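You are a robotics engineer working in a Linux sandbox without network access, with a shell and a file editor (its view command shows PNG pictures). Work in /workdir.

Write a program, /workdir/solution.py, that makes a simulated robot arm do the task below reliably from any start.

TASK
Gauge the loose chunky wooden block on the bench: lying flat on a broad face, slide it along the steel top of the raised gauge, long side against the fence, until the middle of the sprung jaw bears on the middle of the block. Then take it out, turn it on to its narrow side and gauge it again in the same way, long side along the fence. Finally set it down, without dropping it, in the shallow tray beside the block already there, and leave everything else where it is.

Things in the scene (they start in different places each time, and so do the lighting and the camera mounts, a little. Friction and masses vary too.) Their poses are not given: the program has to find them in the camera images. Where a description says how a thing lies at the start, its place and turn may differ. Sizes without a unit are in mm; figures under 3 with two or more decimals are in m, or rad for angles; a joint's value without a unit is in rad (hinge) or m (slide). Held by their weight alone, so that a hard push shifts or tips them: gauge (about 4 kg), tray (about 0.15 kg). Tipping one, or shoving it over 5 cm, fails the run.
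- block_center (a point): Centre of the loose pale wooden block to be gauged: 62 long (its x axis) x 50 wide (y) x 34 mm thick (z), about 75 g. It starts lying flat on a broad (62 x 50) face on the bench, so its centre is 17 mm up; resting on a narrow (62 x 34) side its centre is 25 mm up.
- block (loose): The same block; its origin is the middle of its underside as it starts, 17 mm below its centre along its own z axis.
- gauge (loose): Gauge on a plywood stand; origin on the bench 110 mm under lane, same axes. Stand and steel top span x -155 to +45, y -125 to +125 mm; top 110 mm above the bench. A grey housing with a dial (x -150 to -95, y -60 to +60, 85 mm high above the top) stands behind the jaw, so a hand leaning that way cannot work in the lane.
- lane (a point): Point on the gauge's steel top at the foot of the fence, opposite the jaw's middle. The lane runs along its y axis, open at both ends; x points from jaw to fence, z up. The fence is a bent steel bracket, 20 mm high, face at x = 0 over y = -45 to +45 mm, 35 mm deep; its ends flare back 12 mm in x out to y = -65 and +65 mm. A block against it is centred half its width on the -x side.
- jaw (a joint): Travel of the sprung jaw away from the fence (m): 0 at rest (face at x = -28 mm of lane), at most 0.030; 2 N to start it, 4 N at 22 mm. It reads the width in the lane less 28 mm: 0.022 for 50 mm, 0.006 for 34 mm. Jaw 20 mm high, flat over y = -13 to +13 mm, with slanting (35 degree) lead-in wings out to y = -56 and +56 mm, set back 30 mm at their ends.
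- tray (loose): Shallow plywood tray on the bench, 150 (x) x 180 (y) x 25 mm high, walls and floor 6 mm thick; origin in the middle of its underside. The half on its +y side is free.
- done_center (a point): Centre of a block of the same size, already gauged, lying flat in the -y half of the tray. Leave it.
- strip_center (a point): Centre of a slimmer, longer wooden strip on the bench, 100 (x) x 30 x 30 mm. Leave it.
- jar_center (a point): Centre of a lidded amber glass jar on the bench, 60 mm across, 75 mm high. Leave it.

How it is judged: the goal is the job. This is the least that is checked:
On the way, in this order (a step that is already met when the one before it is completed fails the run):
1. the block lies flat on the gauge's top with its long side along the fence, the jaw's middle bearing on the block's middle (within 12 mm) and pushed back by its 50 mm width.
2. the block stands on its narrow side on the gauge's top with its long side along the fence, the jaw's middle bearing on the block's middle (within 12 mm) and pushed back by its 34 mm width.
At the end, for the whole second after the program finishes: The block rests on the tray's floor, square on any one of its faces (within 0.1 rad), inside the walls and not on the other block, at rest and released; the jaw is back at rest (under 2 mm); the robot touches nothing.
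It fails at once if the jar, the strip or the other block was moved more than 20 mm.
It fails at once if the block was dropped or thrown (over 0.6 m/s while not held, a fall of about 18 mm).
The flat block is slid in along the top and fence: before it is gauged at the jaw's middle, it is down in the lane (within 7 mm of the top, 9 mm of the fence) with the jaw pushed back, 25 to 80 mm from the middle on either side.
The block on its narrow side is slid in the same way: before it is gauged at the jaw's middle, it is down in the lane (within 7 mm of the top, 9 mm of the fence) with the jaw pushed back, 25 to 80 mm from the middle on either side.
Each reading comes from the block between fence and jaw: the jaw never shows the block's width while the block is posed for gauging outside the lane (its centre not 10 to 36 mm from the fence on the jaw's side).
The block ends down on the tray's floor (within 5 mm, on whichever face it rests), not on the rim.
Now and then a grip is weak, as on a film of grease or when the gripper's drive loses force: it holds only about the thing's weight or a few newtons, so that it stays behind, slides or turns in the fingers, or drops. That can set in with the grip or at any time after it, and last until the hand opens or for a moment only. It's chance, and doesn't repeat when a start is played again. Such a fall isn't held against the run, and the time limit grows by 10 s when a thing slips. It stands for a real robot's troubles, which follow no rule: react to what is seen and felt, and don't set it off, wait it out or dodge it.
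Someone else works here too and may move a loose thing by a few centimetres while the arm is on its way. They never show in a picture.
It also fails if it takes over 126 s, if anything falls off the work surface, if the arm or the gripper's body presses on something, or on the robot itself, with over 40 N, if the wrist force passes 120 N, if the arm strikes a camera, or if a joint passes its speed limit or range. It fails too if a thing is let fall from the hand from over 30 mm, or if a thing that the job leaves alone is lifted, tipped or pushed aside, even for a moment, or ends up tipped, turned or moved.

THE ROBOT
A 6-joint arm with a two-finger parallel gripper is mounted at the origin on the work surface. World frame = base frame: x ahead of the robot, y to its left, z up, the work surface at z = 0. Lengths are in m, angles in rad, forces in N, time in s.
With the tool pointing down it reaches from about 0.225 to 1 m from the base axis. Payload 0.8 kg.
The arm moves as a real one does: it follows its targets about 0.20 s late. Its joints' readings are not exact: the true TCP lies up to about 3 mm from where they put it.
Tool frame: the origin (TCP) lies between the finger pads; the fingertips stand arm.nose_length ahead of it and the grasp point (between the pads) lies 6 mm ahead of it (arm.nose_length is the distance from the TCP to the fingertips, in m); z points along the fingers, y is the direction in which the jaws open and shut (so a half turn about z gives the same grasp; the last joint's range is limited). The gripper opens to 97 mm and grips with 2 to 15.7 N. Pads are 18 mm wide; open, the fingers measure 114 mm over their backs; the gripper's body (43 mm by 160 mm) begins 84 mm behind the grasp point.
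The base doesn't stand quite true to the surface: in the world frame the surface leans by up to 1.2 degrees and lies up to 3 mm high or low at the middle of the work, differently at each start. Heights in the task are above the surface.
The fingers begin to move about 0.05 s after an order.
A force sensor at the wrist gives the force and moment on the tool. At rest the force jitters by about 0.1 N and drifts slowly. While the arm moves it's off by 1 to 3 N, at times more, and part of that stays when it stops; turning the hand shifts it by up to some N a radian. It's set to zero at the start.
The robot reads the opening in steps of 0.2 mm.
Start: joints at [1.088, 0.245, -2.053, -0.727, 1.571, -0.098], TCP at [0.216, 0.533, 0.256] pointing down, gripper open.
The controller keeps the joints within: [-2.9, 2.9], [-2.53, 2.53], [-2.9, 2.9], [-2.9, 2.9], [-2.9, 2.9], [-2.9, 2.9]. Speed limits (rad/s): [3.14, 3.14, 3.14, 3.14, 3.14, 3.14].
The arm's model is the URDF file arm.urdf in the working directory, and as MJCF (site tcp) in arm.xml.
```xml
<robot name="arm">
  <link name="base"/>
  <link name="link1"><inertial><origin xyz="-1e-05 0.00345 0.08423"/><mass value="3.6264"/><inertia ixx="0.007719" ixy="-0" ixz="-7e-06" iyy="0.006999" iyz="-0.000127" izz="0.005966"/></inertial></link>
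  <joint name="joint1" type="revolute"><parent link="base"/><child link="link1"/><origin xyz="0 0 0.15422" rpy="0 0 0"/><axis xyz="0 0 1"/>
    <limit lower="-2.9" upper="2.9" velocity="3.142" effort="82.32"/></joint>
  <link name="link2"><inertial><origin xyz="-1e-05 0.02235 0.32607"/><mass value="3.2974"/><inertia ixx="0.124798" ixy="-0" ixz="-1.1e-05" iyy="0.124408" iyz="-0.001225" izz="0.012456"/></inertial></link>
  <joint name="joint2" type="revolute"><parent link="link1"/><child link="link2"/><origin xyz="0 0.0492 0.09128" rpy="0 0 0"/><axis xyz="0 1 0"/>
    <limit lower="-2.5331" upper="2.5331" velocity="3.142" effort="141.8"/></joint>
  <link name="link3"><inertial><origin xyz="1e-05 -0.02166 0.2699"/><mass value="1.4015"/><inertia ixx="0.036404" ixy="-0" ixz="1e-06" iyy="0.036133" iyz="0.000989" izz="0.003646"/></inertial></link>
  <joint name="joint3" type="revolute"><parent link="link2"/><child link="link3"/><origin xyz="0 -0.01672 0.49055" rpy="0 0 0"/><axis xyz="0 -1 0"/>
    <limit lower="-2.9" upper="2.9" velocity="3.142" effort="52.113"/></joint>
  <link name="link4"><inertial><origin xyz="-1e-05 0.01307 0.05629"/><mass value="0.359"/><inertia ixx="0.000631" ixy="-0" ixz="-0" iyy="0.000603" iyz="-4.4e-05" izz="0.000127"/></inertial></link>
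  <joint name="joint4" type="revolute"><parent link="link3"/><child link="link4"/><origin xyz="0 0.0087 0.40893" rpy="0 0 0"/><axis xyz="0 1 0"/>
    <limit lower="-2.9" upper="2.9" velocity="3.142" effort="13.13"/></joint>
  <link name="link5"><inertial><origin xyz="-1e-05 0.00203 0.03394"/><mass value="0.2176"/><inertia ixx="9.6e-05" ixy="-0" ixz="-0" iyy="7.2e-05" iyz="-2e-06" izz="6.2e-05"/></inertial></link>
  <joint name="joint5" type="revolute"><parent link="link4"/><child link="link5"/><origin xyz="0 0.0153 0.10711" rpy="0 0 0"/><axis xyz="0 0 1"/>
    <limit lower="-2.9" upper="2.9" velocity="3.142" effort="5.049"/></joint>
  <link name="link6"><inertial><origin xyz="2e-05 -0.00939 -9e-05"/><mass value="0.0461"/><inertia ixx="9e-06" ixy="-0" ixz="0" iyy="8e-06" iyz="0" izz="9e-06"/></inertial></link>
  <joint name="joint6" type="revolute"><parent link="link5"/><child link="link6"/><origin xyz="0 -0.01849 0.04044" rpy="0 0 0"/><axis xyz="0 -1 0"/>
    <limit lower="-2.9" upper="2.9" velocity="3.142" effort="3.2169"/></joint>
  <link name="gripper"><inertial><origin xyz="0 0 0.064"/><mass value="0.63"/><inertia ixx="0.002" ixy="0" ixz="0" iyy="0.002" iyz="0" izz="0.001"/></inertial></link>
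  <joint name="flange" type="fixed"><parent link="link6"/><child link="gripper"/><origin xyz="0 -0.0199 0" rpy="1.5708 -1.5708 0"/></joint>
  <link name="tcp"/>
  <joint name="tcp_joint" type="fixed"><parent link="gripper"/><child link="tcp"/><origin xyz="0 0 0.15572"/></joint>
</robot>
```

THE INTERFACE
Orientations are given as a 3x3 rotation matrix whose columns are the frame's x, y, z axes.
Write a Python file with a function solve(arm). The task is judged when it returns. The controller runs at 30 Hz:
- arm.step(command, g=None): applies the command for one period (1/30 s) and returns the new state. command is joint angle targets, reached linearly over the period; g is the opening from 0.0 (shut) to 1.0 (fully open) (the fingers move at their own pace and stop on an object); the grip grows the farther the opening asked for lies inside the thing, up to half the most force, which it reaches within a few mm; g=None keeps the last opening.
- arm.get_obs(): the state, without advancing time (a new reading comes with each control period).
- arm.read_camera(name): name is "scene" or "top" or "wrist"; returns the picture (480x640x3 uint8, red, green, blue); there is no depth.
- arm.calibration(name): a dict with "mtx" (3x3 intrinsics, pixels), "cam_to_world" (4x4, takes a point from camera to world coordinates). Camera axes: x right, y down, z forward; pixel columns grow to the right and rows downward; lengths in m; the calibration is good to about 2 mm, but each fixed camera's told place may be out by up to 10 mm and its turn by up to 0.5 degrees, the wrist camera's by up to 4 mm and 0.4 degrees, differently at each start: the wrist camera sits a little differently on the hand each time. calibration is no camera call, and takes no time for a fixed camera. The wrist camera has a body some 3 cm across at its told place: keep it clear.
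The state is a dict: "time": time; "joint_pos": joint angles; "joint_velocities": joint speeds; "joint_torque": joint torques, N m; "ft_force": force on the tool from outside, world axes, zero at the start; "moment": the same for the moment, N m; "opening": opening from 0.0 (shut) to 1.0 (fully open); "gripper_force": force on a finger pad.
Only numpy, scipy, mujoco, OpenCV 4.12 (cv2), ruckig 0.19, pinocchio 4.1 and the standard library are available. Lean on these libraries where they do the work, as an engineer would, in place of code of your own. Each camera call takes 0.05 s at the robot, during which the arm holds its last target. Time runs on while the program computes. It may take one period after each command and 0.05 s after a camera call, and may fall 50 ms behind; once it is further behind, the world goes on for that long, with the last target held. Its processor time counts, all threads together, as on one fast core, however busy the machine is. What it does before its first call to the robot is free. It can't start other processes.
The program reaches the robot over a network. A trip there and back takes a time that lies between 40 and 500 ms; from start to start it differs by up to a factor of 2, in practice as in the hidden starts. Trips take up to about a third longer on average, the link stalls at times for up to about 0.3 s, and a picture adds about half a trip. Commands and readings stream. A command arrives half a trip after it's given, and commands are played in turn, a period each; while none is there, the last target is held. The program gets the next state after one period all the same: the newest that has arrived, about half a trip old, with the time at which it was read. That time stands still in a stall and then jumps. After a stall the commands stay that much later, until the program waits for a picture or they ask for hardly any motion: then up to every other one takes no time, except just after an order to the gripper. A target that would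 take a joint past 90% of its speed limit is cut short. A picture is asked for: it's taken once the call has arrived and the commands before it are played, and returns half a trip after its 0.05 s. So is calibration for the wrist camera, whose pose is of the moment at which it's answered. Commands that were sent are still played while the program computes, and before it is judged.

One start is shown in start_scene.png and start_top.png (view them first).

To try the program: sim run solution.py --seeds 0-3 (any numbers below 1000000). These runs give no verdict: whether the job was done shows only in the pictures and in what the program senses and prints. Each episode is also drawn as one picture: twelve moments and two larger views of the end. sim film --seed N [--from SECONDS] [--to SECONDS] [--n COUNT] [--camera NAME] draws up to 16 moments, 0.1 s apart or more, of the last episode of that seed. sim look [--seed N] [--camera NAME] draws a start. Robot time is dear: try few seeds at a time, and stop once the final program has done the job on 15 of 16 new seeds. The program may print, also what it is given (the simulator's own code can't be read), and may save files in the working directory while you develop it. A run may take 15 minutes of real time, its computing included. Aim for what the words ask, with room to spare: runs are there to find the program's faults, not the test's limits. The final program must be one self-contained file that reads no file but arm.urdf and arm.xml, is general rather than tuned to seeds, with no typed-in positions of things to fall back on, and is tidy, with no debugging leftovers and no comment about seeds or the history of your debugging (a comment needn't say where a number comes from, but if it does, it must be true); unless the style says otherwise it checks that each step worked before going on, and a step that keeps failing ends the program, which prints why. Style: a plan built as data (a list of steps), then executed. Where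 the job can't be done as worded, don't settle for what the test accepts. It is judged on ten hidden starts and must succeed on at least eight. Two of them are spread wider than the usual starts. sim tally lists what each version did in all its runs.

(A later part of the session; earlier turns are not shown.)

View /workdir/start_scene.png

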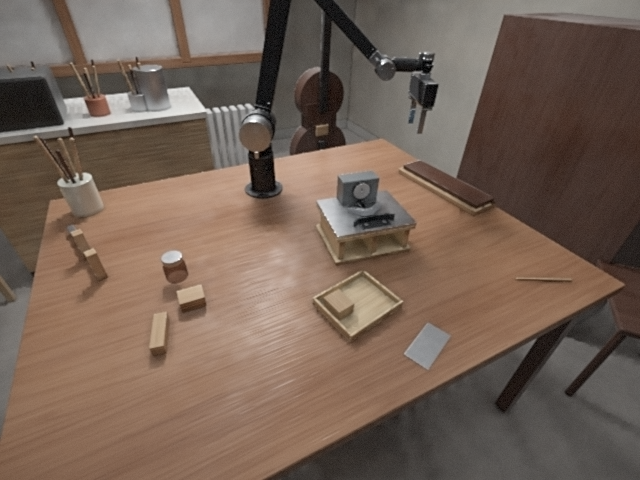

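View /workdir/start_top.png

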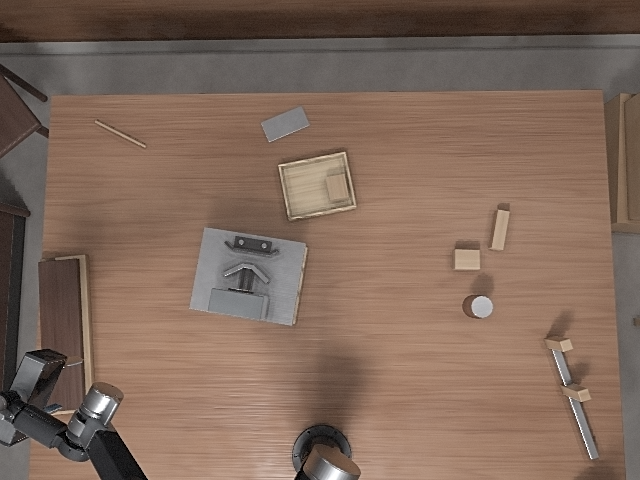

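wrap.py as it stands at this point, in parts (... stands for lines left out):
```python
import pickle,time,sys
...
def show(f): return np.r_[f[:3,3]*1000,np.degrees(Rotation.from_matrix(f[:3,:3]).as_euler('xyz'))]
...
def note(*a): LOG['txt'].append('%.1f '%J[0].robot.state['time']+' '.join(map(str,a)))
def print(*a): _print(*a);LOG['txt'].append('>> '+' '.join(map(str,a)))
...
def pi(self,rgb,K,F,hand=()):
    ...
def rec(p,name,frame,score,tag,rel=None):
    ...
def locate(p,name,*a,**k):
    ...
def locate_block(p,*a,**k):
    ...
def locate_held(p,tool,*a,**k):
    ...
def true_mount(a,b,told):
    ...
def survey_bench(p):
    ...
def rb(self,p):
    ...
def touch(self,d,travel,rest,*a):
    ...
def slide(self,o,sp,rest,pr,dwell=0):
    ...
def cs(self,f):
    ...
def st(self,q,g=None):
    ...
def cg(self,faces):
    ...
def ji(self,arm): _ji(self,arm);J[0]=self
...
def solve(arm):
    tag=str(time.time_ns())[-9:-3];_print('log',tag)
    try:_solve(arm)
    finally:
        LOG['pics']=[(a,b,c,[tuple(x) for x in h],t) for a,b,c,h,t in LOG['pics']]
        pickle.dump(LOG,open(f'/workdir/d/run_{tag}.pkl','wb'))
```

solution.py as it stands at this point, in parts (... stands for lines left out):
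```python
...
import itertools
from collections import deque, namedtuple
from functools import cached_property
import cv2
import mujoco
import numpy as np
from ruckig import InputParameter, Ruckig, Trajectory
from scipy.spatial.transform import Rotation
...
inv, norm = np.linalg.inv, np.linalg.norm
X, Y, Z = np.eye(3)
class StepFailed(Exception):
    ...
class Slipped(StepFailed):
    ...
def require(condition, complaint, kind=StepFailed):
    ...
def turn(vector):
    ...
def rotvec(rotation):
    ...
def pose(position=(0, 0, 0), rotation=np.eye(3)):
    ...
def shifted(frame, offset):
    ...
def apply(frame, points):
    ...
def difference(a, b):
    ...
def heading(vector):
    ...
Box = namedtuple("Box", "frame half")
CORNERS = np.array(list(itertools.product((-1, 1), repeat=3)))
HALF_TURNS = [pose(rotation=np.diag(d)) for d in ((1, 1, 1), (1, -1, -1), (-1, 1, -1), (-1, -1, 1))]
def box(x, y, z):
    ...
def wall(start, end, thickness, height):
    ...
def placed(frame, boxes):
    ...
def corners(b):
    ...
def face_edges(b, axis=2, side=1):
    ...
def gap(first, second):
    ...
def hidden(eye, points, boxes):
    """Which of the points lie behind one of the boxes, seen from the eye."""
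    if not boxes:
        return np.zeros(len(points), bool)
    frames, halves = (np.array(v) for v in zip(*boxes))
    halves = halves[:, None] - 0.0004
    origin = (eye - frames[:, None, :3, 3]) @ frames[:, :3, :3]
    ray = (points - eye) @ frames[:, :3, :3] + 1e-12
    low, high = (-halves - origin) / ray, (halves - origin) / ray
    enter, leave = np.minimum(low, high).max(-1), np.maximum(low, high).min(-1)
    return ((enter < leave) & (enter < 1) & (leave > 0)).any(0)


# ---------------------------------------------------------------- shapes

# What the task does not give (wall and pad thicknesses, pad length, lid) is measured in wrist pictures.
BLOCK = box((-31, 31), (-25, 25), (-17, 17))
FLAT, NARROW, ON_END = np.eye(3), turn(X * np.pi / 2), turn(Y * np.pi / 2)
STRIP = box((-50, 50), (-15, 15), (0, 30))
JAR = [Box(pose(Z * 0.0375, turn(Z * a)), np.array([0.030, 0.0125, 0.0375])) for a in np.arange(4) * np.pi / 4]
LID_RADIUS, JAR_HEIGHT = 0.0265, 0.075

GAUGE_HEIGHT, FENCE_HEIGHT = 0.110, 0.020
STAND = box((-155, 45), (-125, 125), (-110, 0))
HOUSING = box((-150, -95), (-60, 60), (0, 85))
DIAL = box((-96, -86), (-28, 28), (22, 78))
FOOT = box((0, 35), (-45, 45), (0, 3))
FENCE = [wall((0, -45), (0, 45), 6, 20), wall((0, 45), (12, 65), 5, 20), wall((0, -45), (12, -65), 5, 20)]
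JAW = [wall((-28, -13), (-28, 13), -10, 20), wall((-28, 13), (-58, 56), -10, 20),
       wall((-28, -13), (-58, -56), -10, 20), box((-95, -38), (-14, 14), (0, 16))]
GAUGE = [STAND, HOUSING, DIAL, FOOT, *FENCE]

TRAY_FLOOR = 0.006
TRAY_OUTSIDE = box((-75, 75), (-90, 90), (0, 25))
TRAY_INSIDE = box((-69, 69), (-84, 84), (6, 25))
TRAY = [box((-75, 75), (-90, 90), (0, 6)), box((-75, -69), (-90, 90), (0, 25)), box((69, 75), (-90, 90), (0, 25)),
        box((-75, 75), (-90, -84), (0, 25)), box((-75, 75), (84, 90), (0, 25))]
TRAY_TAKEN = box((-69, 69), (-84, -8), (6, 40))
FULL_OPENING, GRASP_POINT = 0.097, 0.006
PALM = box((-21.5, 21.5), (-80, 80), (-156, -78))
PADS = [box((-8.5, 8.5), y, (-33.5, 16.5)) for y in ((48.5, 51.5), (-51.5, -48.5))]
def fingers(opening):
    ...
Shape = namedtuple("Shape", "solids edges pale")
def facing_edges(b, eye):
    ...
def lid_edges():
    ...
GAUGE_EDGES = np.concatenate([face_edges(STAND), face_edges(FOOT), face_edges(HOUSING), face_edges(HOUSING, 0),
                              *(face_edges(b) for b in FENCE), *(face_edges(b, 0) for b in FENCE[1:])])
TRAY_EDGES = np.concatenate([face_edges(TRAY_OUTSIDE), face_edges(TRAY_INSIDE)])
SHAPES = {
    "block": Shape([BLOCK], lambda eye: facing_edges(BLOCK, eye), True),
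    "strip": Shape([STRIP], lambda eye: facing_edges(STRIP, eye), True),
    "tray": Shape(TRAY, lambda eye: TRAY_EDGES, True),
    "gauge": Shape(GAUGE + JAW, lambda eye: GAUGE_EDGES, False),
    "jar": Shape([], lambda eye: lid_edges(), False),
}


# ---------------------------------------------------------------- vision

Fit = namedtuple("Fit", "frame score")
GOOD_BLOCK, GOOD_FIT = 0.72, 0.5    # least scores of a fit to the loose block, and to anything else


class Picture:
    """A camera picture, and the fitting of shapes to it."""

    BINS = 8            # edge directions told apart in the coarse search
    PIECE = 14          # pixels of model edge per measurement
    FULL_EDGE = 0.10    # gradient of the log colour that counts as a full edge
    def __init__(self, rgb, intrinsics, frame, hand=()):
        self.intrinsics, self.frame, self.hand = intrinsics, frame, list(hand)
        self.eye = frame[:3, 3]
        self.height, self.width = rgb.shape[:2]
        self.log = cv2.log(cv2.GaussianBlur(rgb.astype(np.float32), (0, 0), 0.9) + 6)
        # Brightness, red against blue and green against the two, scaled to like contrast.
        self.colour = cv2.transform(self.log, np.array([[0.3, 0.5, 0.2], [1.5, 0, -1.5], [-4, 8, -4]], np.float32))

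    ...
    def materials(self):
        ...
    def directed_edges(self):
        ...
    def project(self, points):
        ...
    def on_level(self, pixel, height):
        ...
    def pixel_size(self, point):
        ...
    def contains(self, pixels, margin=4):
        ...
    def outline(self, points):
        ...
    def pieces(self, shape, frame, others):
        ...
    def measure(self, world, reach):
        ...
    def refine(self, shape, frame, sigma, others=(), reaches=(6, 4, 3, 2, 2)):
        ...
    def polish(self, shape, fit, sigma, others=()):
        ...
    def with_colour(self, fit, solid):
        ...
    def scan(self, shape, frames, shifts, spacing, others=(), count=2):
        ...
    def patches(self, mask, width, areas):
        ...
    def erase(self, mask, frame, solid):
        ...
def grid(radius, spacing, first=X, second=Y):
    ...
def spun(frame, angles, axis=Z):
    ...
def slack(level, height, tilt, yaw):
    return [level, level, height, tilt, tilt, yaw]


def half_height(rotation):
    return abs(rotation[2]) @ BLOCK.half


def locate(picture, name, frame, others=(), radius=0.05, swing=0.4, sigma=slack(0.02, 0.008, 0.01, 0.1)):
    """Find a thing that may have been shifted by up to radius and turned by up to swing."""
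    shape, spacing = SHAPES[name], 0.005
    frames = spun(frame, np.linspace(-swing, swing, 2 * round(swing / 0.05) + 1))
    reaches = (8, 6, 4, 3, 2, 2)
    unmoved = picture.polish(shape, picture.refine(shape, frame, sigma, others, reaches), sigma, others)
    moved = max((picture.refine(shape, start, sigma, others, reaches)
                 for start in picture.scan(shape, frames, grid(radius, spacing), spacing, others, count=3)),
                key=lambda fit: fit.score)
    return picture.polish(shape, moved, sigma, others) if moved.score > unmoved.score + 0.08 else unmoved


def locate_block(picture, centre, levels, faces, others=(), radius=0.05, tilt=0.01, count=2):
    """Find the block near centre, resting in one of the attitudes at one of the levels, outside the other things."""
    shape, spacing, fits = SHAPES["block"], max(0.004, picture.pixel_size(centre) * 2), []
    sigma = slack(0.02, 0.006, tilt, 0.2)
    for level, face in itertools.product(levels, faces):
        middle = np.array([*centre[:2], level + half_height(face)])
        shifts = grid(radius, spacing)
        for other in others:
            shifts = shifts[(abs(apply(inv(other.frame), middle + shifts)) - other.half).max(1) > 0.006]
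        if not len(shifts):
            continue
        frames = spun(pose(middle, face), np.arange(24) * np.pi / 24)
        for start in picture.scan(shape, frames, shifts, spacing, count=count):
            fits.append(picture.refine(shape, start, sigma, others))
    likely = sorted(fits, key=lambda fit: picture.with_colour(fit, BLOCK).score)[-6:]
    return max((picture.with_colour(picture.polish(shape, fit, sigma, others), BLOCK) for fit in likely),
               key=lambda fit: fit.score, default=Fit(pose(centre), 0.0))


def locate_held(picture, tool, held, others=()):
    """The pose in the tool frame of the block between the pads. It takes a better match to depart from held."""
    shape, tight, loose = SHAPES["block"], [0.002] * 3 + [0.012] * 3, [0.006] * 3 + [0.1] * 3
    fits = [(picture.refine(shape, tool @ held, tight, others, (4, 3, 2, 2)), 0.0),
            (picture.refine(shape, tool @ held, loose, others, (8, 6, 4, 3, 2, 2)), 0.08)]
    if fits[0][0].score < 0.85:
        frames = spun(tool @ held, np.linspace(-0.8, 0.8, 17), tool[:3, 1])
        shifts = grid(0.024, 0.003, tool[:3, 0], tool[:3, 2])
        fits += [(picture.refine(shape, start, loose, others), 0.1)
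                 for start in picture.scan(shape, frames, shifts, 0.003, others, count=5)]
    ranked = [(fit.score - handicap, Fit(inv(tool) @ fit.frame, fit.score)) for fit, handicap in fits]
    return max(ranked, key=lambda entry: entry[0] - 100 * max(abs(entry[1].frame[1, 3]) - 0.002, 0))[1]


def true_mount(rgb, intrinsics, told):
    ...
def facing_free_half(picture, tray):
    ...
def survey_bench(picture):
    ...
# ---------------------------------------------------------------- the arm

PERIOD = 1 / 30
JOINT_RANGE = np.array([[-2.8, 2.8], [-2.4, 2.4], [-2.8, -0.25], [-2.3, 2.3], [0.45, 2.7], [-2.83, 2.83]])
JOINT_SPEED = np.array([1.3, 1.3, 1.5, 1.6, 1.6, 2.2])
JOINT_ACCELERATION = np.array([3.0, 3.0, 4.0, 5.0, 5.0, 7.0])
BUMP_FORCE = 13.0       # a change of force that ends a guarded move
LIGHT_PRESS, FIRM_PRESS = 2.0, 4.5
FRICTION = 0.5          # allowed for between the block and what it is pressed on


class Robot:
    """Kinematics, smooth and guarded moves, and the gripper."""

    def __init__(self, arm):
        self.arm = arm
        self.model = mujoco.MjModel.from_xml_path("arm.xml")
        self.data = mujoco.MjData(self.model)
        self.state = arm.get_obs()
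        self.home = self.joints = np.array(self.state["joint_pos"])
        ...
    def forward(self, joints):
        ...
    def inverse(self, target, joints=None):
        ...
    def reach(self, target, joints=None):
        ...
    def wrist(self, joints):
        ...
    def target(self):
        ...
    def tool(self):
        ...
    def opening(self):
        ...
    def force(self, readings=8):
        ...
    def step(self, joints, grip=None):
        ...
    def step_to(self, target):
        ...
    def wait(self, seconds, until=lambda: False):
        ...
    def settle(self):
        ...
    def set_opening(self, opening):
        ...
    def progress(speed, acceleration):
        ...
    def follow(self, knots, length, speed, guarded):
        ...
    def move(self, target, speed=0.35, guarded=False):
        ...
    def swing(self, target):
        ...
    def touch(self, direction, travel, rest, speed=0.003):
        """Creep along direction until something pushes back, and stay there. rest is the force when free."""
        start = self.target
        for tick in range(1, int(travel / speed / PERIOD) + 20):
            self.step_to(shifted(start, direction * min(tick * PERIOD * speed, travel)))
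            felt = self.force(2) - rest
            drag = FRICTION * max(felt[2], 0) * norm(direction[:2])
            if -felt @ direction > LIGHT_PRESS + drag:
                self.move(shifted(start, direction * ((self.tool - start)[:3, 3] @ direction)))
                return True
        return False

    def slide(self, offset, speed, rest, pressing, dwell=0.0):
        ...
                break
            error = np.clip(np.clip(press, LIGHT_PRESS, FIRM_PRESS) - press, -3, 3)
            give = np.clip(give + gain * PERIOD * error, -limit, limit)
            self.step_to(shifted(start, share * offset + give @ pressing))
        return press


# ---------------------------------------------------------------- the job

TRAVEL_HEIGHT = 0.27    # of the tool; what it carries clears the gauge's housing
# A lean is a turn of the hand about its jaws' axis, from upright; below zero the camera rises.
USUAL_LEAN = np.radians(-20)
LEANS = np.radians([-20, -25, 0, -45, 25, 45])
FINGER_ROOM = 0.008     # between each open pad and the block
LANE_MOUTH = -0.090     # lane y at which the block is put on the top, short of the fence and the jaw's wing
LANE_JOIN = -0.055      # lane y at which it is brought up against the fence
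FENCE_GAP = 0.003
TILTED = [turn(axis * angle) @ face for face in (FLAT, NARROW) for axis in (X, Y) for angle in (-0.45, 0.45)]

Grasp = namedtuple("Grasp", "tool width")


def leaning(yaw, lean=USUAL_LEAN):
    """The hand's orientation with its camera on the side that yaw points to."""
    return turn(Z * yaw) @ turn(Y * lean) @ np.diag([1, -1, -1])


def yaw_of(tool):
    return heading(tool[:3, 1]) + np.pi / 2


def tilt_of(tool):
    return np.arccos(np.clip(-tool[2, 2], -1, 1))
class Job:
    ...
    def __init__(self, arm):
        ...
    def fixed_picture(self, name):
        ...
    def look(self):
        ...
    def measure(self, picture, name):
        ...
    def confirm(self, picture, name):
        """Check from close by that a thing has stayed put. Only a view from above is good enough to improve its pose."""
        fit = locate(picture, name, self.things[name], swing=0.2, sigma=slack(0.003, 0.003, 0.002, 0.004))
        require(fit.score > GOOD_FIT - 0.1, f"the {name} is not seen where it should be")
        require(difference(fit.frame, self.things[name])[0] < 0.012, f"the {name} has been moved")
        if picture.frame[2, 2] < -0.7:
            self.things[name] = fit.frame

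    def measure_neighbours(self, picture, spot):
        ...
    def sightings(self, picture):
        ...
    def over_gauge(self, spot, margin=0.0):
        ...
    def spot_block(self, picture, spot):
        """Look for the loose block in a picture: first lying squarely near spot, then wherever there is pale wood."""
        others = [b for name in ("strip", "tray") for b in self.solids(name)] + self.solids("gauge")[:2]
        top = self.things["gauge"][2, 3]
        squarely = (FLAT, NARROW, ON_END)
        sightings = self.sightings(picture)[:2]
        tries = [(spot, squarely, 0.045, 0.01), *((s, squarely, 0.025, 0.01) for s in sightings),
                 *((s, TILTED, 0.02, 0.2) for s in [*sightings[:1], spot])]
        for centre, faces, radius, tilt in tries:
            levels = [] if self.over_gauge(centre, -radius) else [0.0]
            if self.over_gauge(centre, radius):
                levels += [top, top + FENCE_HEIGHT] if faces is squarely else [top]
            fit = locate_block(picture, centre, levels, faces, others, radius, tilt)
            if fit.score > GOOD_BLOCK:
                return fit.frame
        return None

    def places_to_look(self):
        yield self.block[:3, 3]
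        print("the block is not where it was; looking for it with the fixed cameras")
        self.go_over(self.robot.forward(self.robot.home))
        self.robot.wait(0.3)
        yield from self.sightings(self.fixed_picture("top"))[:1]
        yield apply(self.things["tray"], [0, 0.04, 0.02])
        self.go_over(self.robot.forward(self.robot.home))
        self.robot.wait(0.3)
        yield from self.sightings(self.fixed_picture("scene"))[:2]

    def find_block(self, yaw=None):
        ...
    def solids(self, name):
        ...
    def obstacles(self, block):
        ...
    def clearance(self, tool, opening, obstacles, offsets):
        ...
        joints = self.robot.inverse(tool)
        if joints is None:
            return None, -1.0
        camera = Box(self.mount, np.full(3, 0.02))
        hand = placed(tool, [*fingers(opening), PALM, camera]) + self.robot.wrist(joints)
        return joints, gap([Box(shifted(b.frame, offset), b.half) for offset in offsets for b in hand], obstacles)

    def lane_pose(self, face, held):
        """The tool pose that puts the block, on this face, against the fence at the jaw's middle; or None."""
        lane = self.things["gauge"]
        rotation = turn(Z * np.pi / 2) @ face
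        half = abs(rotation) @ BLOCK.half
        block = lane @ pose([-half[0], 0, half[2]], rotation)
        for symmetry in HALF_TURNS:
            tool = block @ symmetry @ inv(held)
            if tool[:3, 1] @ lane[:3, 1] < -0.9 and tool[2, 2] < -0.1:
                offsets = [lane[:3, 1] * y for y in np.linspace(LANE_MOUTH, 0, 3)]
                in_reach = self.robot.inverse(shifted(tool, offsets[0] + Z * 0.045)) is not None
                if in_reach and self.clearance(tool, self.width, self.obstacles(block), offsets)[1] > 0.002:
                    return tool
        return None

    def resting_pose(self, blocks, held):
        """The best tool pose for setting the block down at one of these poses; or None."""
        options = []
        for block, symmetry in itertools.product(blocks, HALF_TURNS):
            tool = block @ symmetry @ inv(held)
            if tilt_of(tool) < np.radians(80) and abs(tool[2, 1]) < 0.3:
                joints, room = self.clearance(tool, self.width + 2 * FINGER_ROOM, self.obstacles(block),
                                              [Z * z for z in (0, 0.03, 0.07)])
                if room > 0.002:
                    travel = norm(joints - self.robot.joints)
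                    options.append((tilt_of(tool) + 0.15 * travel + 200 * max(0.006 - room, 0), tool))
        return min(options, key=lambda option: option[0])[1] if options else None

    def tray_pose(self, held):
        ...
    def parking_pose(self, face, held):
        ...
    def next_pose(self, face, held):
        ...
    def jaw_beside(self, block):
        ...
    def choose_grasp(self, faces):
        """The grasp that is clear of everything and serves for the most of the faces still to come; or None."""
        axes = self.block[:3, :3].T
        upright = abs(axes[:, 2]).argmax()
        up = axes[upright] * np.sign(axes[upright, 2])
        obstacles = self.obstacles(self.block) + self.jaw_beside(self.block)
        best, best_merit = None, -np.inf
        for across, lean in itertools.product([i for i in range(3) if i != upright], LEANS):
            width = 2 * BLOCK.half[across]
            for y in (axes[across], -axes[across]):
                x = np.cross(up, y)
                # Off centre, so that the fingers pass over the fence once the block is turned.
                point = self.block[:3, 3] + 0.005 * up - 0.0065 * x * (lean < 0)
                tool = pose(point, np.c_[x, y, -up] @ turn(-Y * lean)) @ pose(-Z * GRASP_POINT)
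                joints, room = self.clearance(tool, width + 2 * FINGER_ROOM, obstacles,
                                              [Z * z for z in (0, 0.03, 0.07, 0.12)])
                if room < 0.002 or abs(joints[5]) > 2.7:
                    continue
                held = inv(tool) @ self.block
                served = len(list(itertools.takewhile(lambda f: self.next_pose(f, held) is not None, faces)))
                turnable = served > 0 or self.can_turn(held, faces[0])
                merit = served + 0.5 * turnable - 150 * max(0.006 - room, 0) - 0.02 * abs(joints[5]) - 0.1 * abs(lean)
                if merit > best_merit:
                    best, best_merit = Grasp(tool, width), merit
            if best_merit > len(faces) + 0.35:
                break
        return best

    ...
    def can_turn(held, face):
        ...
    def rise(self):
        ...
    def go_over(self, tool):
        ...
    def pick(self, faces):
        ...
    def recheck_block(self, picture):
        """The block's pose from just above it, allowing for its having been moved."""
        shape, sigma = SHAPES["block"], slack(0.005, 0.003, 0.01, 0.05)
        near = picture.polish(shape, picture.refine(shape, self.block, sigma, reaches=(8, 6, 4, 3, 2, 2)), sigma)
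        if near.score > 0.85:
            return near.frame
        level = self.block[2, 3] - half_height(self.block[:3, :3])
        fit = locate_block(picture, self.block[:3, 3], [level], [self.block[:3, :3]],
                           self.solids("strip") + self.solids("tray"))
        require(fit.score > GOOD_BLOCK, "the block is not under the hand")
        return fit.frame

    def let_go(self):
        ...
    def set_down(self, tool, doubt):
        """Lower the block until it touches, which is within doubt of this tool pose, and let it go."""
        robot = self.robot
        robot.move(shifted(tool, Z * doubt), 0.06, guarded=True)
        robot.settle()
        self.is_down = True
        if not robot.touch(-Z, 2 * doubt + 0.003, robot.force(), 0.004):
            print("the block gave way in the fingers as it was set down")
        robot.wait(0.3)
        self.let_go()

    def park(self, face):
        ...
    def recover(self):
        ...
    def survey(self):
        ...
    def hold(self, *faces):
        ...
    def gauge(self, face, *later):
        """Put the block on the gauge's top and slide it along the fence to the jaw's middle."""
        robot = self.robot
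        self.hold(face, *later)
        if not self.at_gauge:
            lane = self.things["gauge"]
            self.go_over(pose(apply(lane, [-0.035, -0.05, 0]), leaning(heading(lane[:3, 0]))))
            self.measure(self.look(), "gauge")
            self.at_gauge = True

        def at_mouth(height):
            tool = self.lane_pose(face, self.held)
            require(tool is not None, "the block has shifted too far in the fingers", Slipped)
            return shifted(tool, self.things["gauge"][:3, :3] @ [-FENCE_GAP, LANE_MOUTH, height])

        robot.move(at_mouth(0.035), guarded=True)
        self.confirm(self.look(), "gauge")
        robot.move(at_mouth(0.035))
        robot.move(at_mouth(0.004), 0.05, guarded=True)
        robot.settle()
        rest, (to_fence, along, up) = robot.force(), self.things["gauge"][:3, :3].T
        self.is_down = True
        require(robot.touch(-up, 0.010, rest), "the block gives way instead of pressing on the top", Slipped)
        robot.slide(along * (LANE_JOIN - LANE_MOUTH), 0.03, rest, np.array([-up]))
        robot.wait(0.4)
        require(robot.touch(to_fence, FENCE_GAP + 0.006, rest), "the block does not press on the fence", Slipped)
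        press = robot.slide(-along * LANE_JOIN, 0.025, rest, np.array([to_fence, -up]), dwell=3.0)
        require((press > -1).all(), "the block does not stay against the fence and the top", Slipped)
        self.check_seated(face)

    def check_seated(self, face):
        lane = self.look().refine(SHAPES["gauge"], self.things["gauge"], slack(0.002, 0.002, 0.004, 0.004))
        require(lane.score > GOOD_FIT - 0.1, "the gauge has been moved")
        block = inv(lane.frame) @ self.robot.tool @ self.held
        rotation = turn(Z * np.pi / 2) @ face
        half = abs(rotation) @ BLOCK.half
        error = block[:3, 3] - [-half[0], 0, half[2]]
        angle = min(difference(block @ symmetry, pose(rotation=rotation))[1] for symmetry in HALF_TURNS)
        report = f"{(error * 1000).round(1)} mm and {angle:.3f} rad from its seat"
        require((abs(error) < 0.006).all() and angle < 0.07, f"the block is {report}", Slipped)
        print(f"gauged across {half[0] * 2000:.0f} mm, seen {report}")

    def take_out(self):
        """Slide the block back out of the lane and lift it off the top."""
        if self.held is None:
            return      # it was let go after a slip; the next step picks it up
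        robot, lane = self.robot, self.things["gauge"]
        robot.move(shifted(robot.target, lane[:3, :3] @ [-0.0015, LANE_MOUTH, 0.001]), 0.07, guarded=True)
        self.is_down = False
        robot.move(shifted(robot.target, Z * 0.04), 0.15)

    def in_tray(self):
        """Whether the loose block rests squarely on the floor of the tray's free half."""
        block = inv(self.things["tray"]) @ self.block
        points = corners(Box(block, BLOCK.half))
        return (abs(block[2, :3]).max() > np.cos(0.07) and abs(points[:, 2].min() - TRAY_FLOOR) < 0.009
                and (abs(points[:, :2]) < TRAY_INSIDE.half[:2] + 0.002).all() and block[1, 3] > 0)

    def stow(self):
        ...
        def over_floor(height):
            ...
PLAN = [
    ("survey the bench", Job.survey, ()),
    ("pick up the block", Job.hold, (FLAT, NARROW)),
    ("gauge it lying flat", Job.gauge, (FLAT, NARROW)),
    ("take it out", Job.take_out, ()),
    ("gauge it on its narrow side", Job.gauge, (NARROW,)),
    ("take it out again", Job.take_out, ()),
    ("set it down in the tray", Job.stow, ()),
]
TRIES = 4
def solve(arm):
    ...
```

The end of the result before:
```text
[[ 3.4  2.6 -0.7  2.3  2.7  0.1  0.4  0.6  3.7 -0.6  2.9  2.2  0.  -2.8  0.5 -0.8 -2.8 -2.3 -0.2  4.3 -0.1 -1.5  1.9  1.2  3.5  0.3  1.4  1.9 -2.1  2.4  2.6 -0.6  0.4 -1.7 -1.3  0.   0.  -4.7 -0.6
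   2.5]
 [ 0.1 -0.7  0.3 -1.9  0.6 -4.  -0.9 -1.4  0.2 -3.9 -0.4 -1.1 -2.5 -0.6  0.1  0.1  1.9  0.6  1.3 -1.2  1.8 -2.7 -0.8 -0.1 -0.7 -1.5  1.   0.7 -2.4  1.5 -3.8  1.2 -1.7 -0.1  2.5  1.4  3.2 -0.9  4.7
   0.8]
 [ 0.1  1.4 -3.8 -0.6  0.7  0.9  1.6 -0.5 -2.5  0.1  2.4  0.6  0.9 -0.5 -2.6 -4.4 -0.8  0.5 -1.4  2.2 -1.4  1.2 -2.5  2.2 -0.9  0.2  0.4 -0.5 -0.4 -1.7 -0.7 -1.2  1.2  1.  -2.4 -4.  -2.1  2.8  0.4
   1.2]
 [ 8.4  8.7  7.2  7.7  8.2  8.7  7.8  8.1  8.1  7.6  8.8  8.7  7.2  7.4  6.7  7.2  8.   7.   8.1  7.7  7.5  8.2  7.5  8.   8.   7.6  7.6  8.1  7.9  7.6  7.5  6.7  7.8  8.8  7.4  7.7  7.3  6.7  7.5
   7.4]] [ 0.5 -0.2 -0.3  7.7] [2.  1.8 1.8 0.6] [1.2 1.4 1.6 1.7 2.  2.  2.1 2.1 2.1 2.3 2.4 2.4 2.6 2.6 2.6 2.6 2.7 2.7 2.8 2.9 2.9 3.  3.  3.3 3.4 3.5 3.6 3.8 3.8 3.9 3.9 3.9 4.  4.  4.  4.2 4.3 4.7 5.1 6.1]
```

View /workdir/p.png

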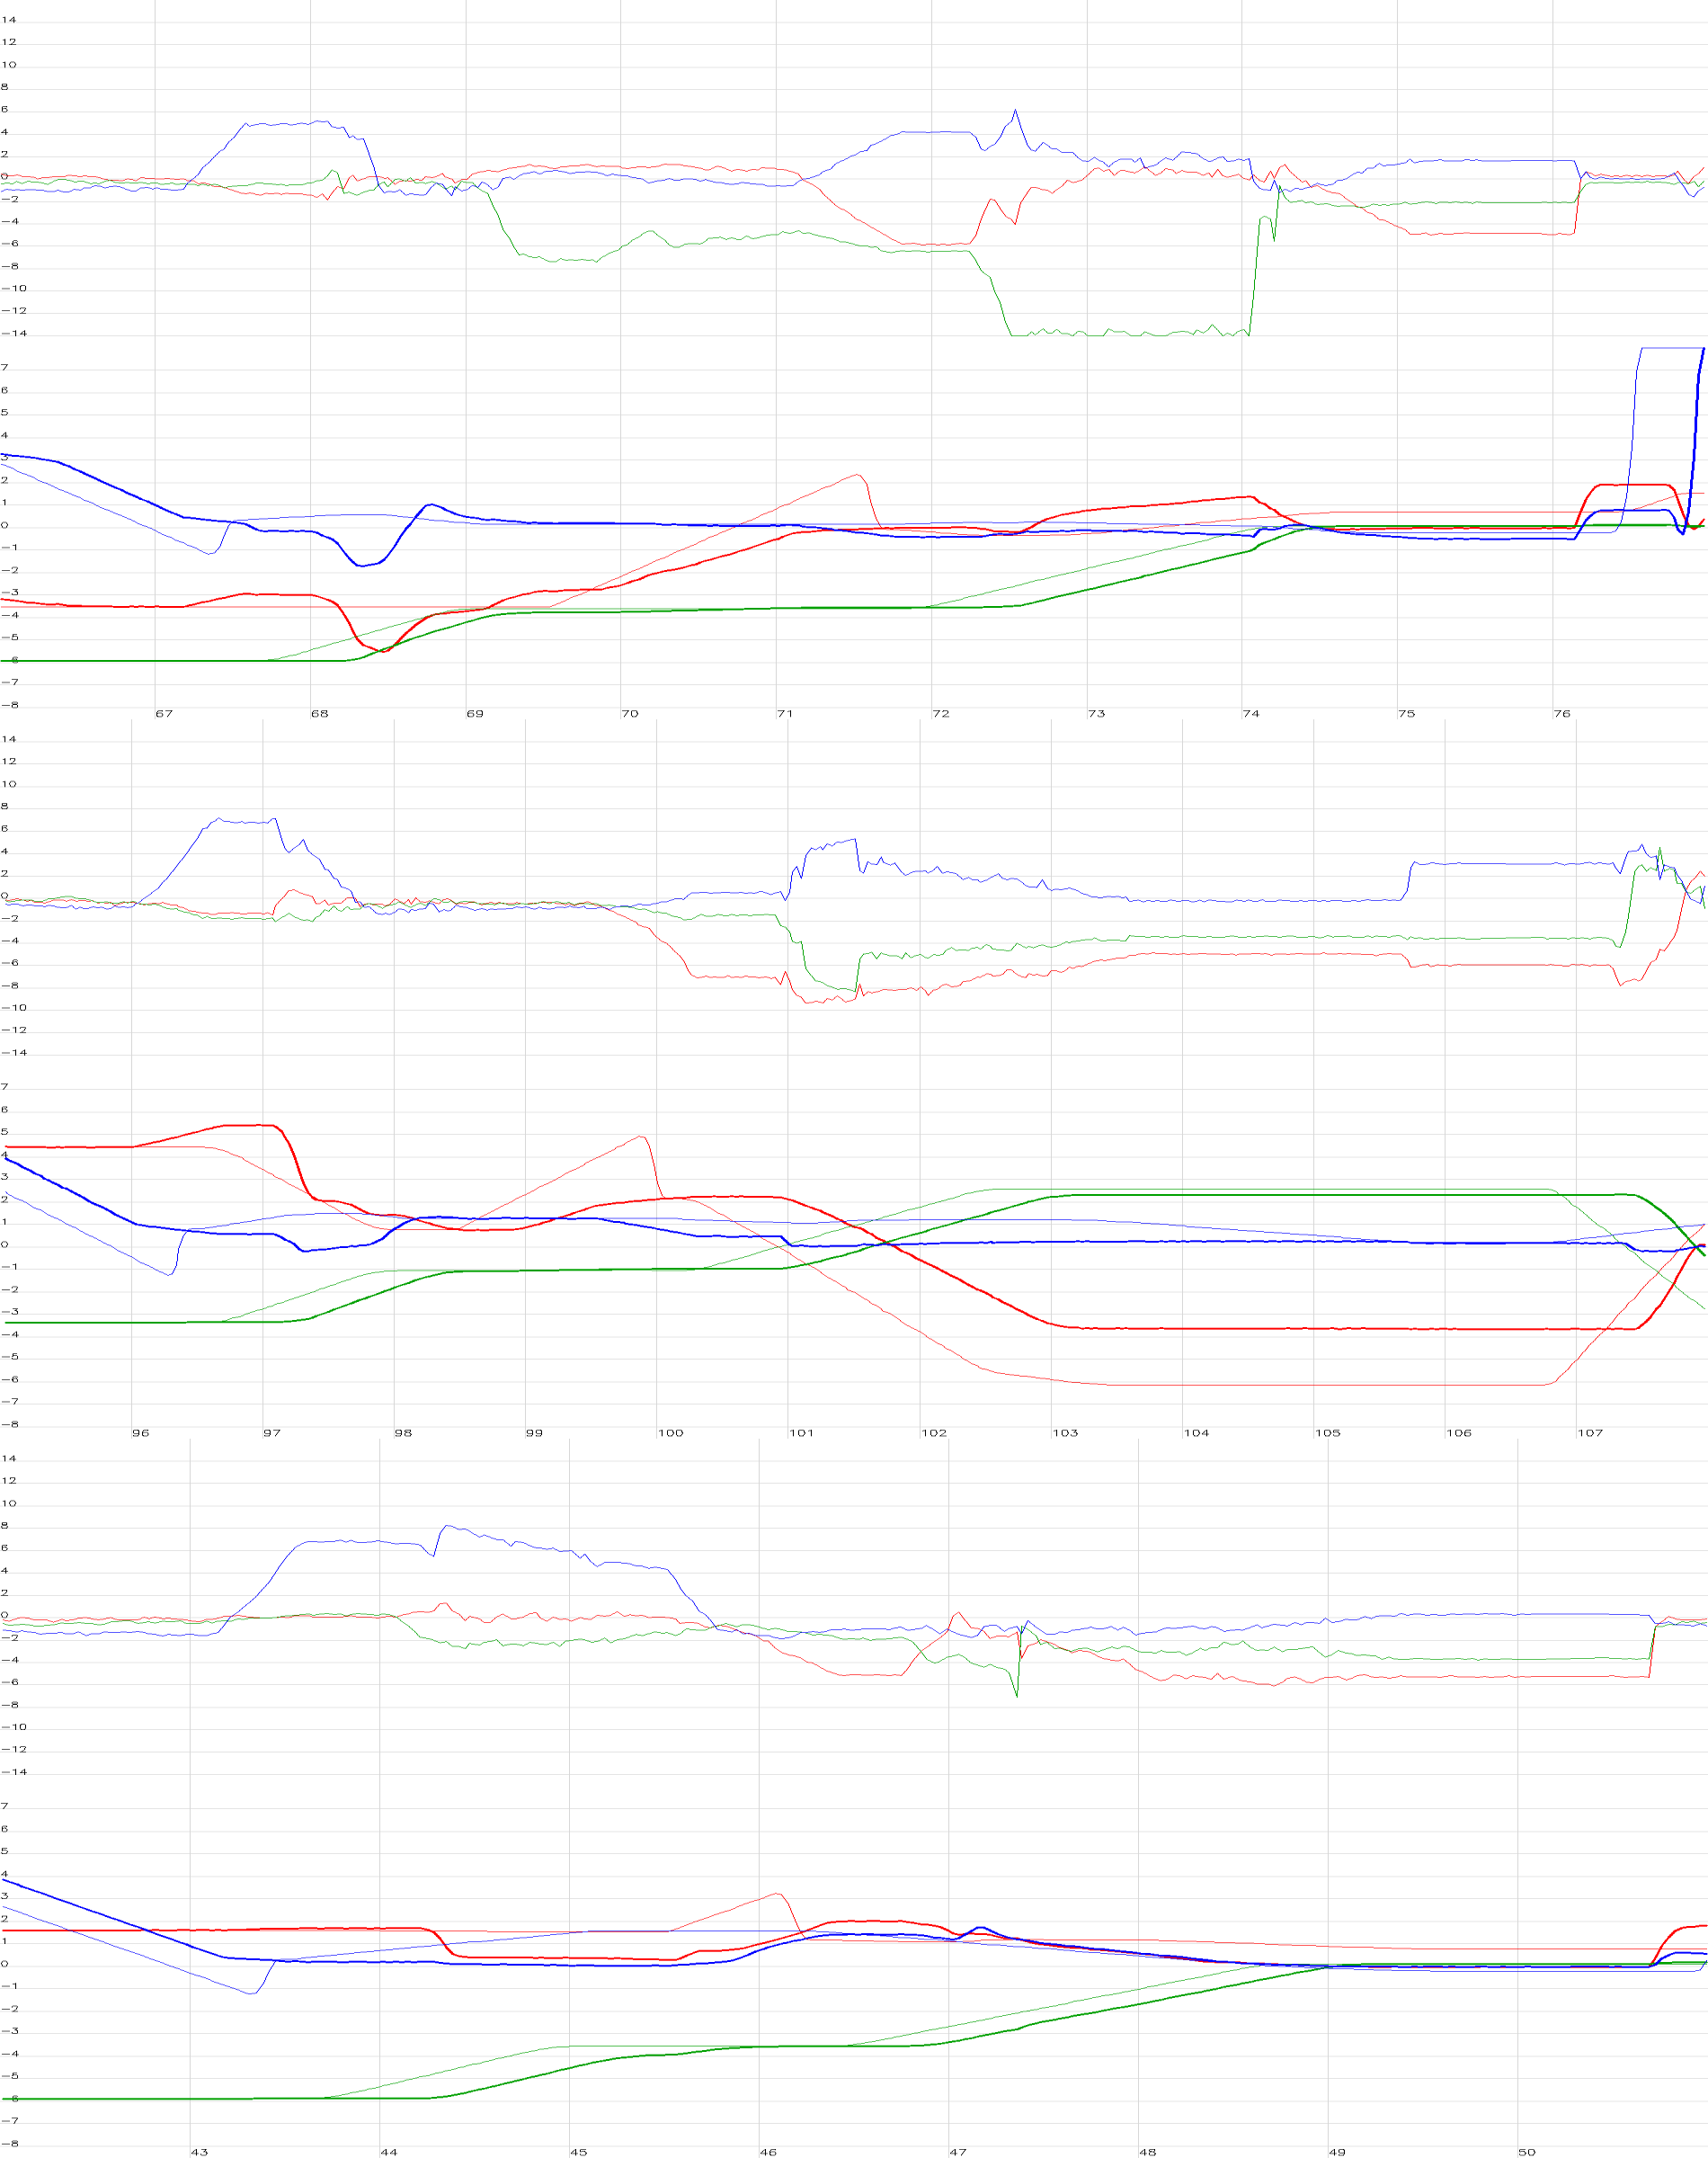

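```bash
cd /workdir; python - <<'E'
exec(open('ed.py').read())
cut("def locate(picture","def locate_block",'''def locate(picture, name, frame, radius=0.05, swing=0.4, sigma=slack(0.01, 0.004, 0.01, 0.05)):
    """Find a thing that may have been shifted by up to radius and turned by up to swing."""
    shape, spacing = SHAPES[name], 0.005

    def merit(fit):
        return fit.score - 15 * max(abs(fit.frame[2, 3] - frame[2, 3]) - 0.008, 0)

    def best_from(starts):
        fits = sorted((picture.refine(shape, start, sigma, reaches=(6, 4, 3, 2, 2)) for start in starts), key=merit)
        return max([fits[-1], *(picture.polish(shape, fit, sigma) for fit in fits[-2:])], key=merit)

    unmoved = best_from([frame, *(shifted(frame, 0.004 * step) for step in (X, Y, Z, -X, -Y, -Z))])
    frames = spun(frame, np.linspace(-swing, swing, 2 * round(swing / 0.05) + 1))
    moved = best_from(picture.scan(shape, frames, grid(radius, spacing), spacing, count=5))
    doubt = 0.02 if picture.looks_down else 0.15
    return moved if merit(moved) > merit(unmoved) + doubt else unmoved


''')
rep("        self.eye = frame[:3, 3]\n","        self.eye = frame[:3, 3]\n        self.looks_down = frame[2, 2] < -0.6    # a level view is backlit and sees the gauge's top edge on\n")
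rep("if picture.frame[2, 2] < -0.7:","if picture.looks_down:")
cut("            fits.append(picture.refine(shape, start, sigma, others))","\n\ndef locate_held",'''            fits.append((picture.refine(shape, start, sigma, others), middle[2]))

    def rated(fit, height):
        possible = abs(fit.frame[2, 3] - height) < 0.014 and not (others and gap([Box(fit.frame, BLOCK.half)], others) < -0.004)
        return picture.with_colour(fit, BLOCK) if possible else Fit(fit.frame, 0.0)

    likely = sorted(fits, key=lambda entry: rated(*entry).score)[-6:]
    likely += [(picture.polish(shape, fit, sigma, others), height) for fit, height in likely]
    return max((rated(*entry) for entry in likely), key=lambda fit: fit.score, default=Fit(pose(centre), 0.0))
''')
cut("    fits = [(picture.refine(shape, tool @ held, tight","    ranked = ",'''    doubt = 0.05 if picture.looks_down else 0.2
    fits = [(picture.refine(shape, tool @ held, tight, others, (4, 3, 2, 2)), 0.0),
            (picture.refine(shape, tool @ held, loose, others, (8, 6, 4, 3, 2, 2)), doubt)]
    if fits[0][0].score < 0.95 - 2 * doubt:
        frames = spun(tool @ held, np.linspace(-0.8, 0.8, 17), tool[:3, 1])
        shifts = grid(0.024, 0.003, tool[:3, 0], tool[:3, 2])
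        fits += [(picture.refine(shape, start, loose, others), doubt + 0.05)
                 for start in picture.scan(shape, frames, shifts, 0.003, others, count=5)]
''')
rep("GOOD_BLOCK, GOOD_FIT = 0.72","GOOD_BLOCK, GOOD_FIT = 0.75")
rep("LIGHT_PRESS, FIRM_PRESS = 2.0, 4.5\n","JAM_FORCE = 10.0        # along the lane; a little more would shove the gauge\nTOUCH_FORCE = 1.8\n")
cut("            if -felt @ direction > LIGHT_PRESS","\n\n# ---------------------------------------------------------------- the job",'''            if -felt @ direction > TOUCH_FORCE + drag:
                self.move(shifted(start, direction * ((self.tool - start)[:3, 3] @ direction - 0.0003)))
                return True
        return False

    def slide(self, offset, speed, rest, presses, dwell=0.0):
        """Move by offset while keeping up the presses, then dwell until each is felt. Returns their forces."""
        directions, least, most = (np.array(column) for column in zip(*presses))
        start, give = self.target, np.zeros(len(presses))
        gain, limit = 0.0003, 0.003     # m/s per N of error; most give
        shares = self.progress(speed / norm(offset), 0.1 / norm(offset))
        for tick, share in enumerate(shares + [1.0] * round(dwell / PERIOD)):
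            felt = self.force(5) - rest
            if abs(felt @ offset) / norm(offset) > JAM_FORCE + 0.3 * felt[2] or norm(felt) > 2 * BUMP_FORCE:
                self.move(self.tool)
                raise StepFailed("the block jammed in the lane")
            press = -directions @ felt
            if (tick - len(shares)) * PERIOD > 0.7 and (press > least - 0.7).all():
                break
            give = np.clip(give + gain * PERIOD * np.clip(np.clip(press, least, most) - press, -3, 3), -limit, limit)
            self.step_to(shifted(start, share * offset + give @ directions))
        return press
''')
rep("\n\nclass Robot:",'\nPress = namedtuple("Press", "direction least most")\n\n\nclass Robot:')
cut("        def at_mouth(height):","        self.check_seated(face)",'''        def at_mouth(spare, height):
            tool = self.lane_pose(face, self.held)
            require(tool is not None, "the block has shifted too far in the fingers", Slipped)
            return shifted(tool, self.things["gauge"][:3, :3] @ [-spare, LANE_MOUTH, height])

        # The gauge was measured with the hand nearly upright, so that is less exact for a hand that leans far.
        doubt = 0.008 if tilt_of(at_mouth(0, 0)) > np.radians(40) else 0.004
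        spare = min(doubt, WING_MOUTH - 2 * lane_half(face)[0])
        robot.move(at_mouth(spare, 0.035), guarded=True)
        self.confirm(self.look(), "gauge")
        robot.move(at_mouth(spare, 0.035))
        robot.move(at_mouth(spare, doubt), 0.05, guarded=True)
        robot.settle()
        rest, (to_fence, along, up) = robot.force(), self.things["gauge"][:3, :3].T
        on_top, on_fence = Press(-up, 2.2, 7.0), Press(to_fence, 1.0, 3.5)
        self.is_down = True
        require(robot.touch(-up, doubt + 0.006, rest), "the block gives way instead of pressing on the top", Slipped)
        robot.slide(along * (LANE_JOIN - LANE_MOUTH), 0.03, rest, [on_top])
        robot.wait(0.4)
        require(robot.touch(to_fence, spare + 0.006, rest), "the block does not press on the fence", Slipped)
        press = robot.slide(-along * LANE_JOIN, 0.022, rest, [on_fence, on_top], dwell=3.0)
        require((press > -1).all(), "the block does not stay against the fence and the top", Slipped)
''')
rep("FENCE_GAP = 0.003\n","WING_MOUTH = 0.053      # the block's far side must enter the lane no farther than this from the fence\n")
cut("    def lane_pose(","    def resting_pose",'''    def lane_pose(self, face, held):
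        """The tool pose that puts the block, on this face, against the fence at the jaw's middle; or None."""
        lane, half = self.things["gauge"], lane_half(face)
        block = lane @ seat(face)
        for symmetry in HALF_TURNS:
            tool = block @ symmetry @ inv(held)
            if tool[:3, 1] @ lane[:3, 1] > -0.9 or tool[2, 2] > -0.1:
                continue
            offsets = [lane[:3, 1] * y for y in np.linspace(LANE_MOUTH, 0, 3)]
            # A finger sticks on the jaw, so the block's corner has to meet the wing first.
            wing = placed(lane @ pose([-2 * half[0], half[1], 0]), [WING_AT_CORNER])
            if (self.robot.inverse(shifted(tool, offsets[0] + Z * 0.045)) is not None
                    and self.clearance(tool, self.width, self.obstacles(block), offsets)[1] > 0.002
                    and gap(placed(tool, fingers(self.width)), wing) > 0.001):
                return tool
        return None

''')
rep("GAUGE = [STAND,","WING_AT_CORNER = wall((-30, -43), (15, 21.5), -10, 20)    # the wing, from the point where the block's corner meets it\nGAUGE = [STAND,")
rep("def yaw_of(tool):",'''def lane_half(face):
    """Half the block's size along the lane's axes, when it lies lengthwise on this face."""
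    return abs(turn(Z * np.pi / 2) @ face) @ BLOCK.half


def seat(face):
    """The block's pose in the lane when it is gauged on this face."""
    return pose(lane_half(face) * [-1, 0, 1], turn(Z * np.pi / 2) @ face)


def yaw_of(tool):''')
cut("        lane = self.look().refine(","    def take_out",'''        picture, sigma = self.look(), slack(0.002, 0.002, 0.004, 0.004)
        lane = picture.polish(SHAPES["gauge"], picture.refine(SHAPES["gauge"], self.things["gauge"], sigma), sigma)
        require(lane.score > GOOD_FIT - 0.15, "the gauge has been moved")
        block = inv(lane.frame) @ self.robot.tool @ self.held
        error = (block - seat(face))[:3, 3]
        angle = min(difference(block @ symmetry, seat(face))[1] for symmetry in HALF_TURNS)
        report = f"{(error * 1000).round(1)} mm and {angle:.3f} rad from its seat"
        allowed = [0.005, 0.006, 0.005] if picture.looks_down else [0.009, 0.006, 0.007]
        require((abs(error) < allowed).all() and angle < 0.085, f"the block is {report}", Slipped)
        print(f"gauged across {lane_half(face)[0] * 2000:.0f} mm, seen {report}")

''')
cut("        for across, lean in itertools.product(","                tool = pose(point",'''        # Held off centre, the block can be turned and the fingers still pass over the fence.
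        heights = sorted({0.005, round(BLOCK.half[upright] - 0.012, 3)})
        points = list(itertools.product(heights, (-0.0055, 0.0)))
        for across, lean, (height, side) in itertools.product([i for i in range(3) if i != upright], LEANS, points):
            width = 2 * BLOCK.half[across]
            for y in (axes[across], -axes[across]):
                x = np.cross(up, y)
                point = self.block[:3, 3] + height * up + side * x
''')
cut("        if not robot.touch(-Z","        robot.wait(0.3)\n        self.let_go()",'''        self.is_down = robot.touch(-Z, doubt + 0.025, robot.force(), 0.004)
        require(self.is_down, "nothing is felt under the block")
''')
rep("""        self.is_down = True
        self.is_down = robot""","""        self.is_down = robot""")
rep('''        others = [b for name in ("strip", "tray") for b in self.solids(name)] + self.solids("gauge")[:2]
''','''        others = self.solids("strip") + self.solids("tray")[1:] + self.solids("gauge")[:2]
''')
rep('''self.solids("strip") + self.solids("tray"))''','''self.solids("strip") + self.solids("tray")[1:])''')
rep("abs(points[:, 2].min() - TRAY_FLOOR) < 0.009","abs(points[:, 2].min() - TRAY_FLOOR) < 0.012")
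save()
E
cat > t6.py <<'E'
exec(open('solution.py').read());exec(open('viz.py').read())
import pickle,time,glob
rng=np.random.default_rng(0)
for tag in ('470608','249886','156944','256672'):
    L=pickle.load(open(f'd/run_{tag}.pkl','rb'));print(tag)
    def pic(n):
        rgb,K,F,hand,t=L['pics'][n];return Picture(rgb,K,F,[Box(*b) for b in hand])
    G=[f[2] for f in L['fits'] if f[1]=='gauge' and f[0]>3][1];T0=[f[2] for f in L['fits'] if f[1]=='tray'][0];prev=None
    for n,name,F,sc in L['fits']:
        P=pic(n)
        if name=='tray' and n>3:
            t=time.time();R=[locate(P,'tray',shifted(T0,rng.normal(0,[.008,.008,.003]))) for i in range(5)]
            A=np.array([show(r.frame) for r in R]);print(' tray',n,A.mean(0),np.ptp(A,axis=0)[:3],[round(r.score,2) for r in R],round((time.time()-t)/5,2))
        if name=='gauge' and not P.looks_down:
            r=locate(P,'gauge',G,swing=.2,sigma=slack(0.003, 0.003, 0.002, 0.004));print(' turned gauge',n,show(inv(G)@r.frame),round(r.score,2),end='; moved:')
            for d in ([.025,0,0],[0,.025,0],[-.02,-.02,0]):
                r=locate(P,'gauge',shifted(G,d),swing=.2,sigma=slack(0.003, 0.003, 0.002, 0.004));print(round(difference(r.frame,shifted(G,d))[0]*1000),round(r.score,2),end=' | ')
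            print()
        if name=='block' and len(P.hand)==3 and norm(P.hand[2].frame-F)<1e-3:
            P.hand=P.hand[:2];tool=P.hand[0].frame.copy();tool[:3,3]=(P.hand[0].frame[:3,3]+P.hand[1].frame[:3,3])/2+tool[:3,2]*.0305
            if not P.looks_down and prev is not None:
                o=placed(G,GAUGE[2:]);r=locate_held(P,tool,prev,o);print(' held',n,show(prev),show(r.frame),round(r.score,2),'tight',round(P.refine(SHAPES['block'],tool@prev,[0.002] * 3 + [0.012] * 3,o,(4,3,2,2)).score,2))
            else: prev=inv(tool)@F
E
python t6.py
```

```text
470608
 turned gauge 7 [-1.7 -0.2 -1.2 -0.2  0.2  0.6] 0.64; moved:27 0.63 | 2 0.59 | 7 0.42 | 
 turned gauge 8 [ 2.2 -1.   0.9 -0.1  0.  -0.1] 0.7; moved:20 0.61 | 17 0.57 | 11 0.54 | 
 tray 14 [712.7 -65.6  -1.    0.4  -0.5   6.2] [0.  0.1 0.3] [0.85, 0.85, 0.85, 0.84, 0.84] 0.23
 tray 15 [711.  -65.6  -1.4   0.3  -0.7   6.3] [0. 0. 0.] [0.74, 0.74, 0.74, 0.74, 0.74] 0.29
249886
 held 7 [   3.1   -0.    12.3 -160.2    3.6  -88.2] [   2.    -0.    13.5 -160.3    3.1  -88.2] 0.86 tight 0.86
 turned gauge 7 [-2.4 -0.9 -5.8 -0.5  0.   0.5] 0.71; moved:9 0.51 | 7 0.52 | 3 0.42 | 
 held 9 [   2.8   -0.2   12.9 -160.1    3.4  -88.1] [   2.    -0.1   13.4 -160.     3.   -88.1] 0.88 tight 0.88
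 turned gauge 9 [-2.9 -2.3 -5.9 -0.4  0.2  0.2] 0.68; moved:6 0.49 | 8 0.54 | 5 0.44 | 
 held 10 [   2.8   -0.2   12.9 -160.1    3.4  -88.1] [   1.3   -0.7   15.9 -160.3    3.1  -87.6] 0.8 tight 0.8
 turned gauge 10 [-0.5 -0.6 -4.9 -0.5 -0.3  0.1] 0.61; moved:8 0.53 | 6 0.49 | 5 0.64 | 
156944
 held 8 [   3.7    0.7   13.  -159.5    0.8  -90.7] [   3.     0.5   14.2 -159.5    0.6  -90.6] 0.72 tight 0.72
 turned gauge 8 [-4.3 -0.4 -3.8 -0.2  0.3  1.1] 0.72; moved:4 0.48 | 4 0.57 | 4 0.45 | 
 held 9 [   3.7    0.7   13.  -159.5    0.8  -90.7] [  -0.8   -0.7   18.5 -166.7   -0.8  -89.5] 0.96 tight 0.49
 turned gauge 9 [-7.3  3.  -1.   0.  -0.1  0. ] 0.67; moved:10 0.48 | 28 0.7 | 22 0.68 | 
 tray 20 [689.5 -10.5  -1.1   0.2  -0.2 -13.4] [0.  0.2 0.3] [0.8, 0.79, 0.8, 0.8, 0.8] 0.15
 tray 21 [687.9  -9.6  -0.8   0.5  -0.2 -13.3] [7.5 3.6 9.4] [0.67, 0.68, 0.75, 0.75, 0.74] 0.22
 tray 23 [688.7 -12.3  -4.3   0.2   0.1 -13.4] [0.1 0.  0.5] [0.89, 0.89, 0.89, 0.88, 0.88] 0.21
 tray 24 [690.4 -10.8   0.6   0.5  -0.2 -13.4] [0. 0. 0.] [0.88, 0.88, 0.88, 0.88, 0.88] 0.22
256672
 held 7 [   4.9    1.2   12.  -160.6    0.2  -90.1] [   4.1    1.3   12.3 -160.9    0.5  -90.6] 0.73 tight 0.73
 turned gauge 7 [-10.1   4.1   0.6  -0.3  -0.1   0.4] 0.64; moved:4 0.47 | 26 0.6 | 6 0.48 | 
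 held 8 [   4.9    1.2   12.  -160.6    0.2  -90.1] [   1.     1.8   14.2 -161.4   -2.1  -90.5] 0.94 tight 0.68
 turned gauge 8 [-0.3 -1.2  2.3 -0.4 -0.   0.3] 0.6; moved:6 0.53 | 9 0.56 | 31 0.63 | 
 held 18 [   3.2    1.     7.7 -135.3    0.1  -89.9] [   2.3    1.2   10.1 -134.9   -0.5  -89.7] 0.89 tight 0.89
 turned gauge 18 [-1.3  0.5 -1.1 -0.1  0.  -0. ] 0.35; moved:5 0.36 | 7 0.43 | 5 0.33 | 
 held 19 [   3.2    1.     7.7 -135.3    0.1  -89.9] [   1.     1.3    8.3 -135.3   -0.2  -89.6] 0.72 tight 0.72
 turned gauge 19 [-6.2 47.8  1.5 -0.6  0.   7.1] 0.71; moved:61 0.71 | 26 0.71 | 7 0.25 | 
 tray 20 [ 665.3 -151.8   -3.9   -0.2    0.2   -3. ] [ 2.9  6.6 17.6] [0.88, 0.88, 0.88, 0.76, 0.88] 0.2
 held 21 [  -0.4    1.3    8.4 -132.4   -1.3  -89.1] [  -0.6    1.3    8.  -132.5   -0.6  -89.4] 0.94 tight 0.94
 tray 21 [ 659.  -143.2   -0.8    0.     0.7   -2.6] [ 6.2 47.5  6.4] [0.68, 0.71, 0.6, 0.71, 0.65] 0.19
```

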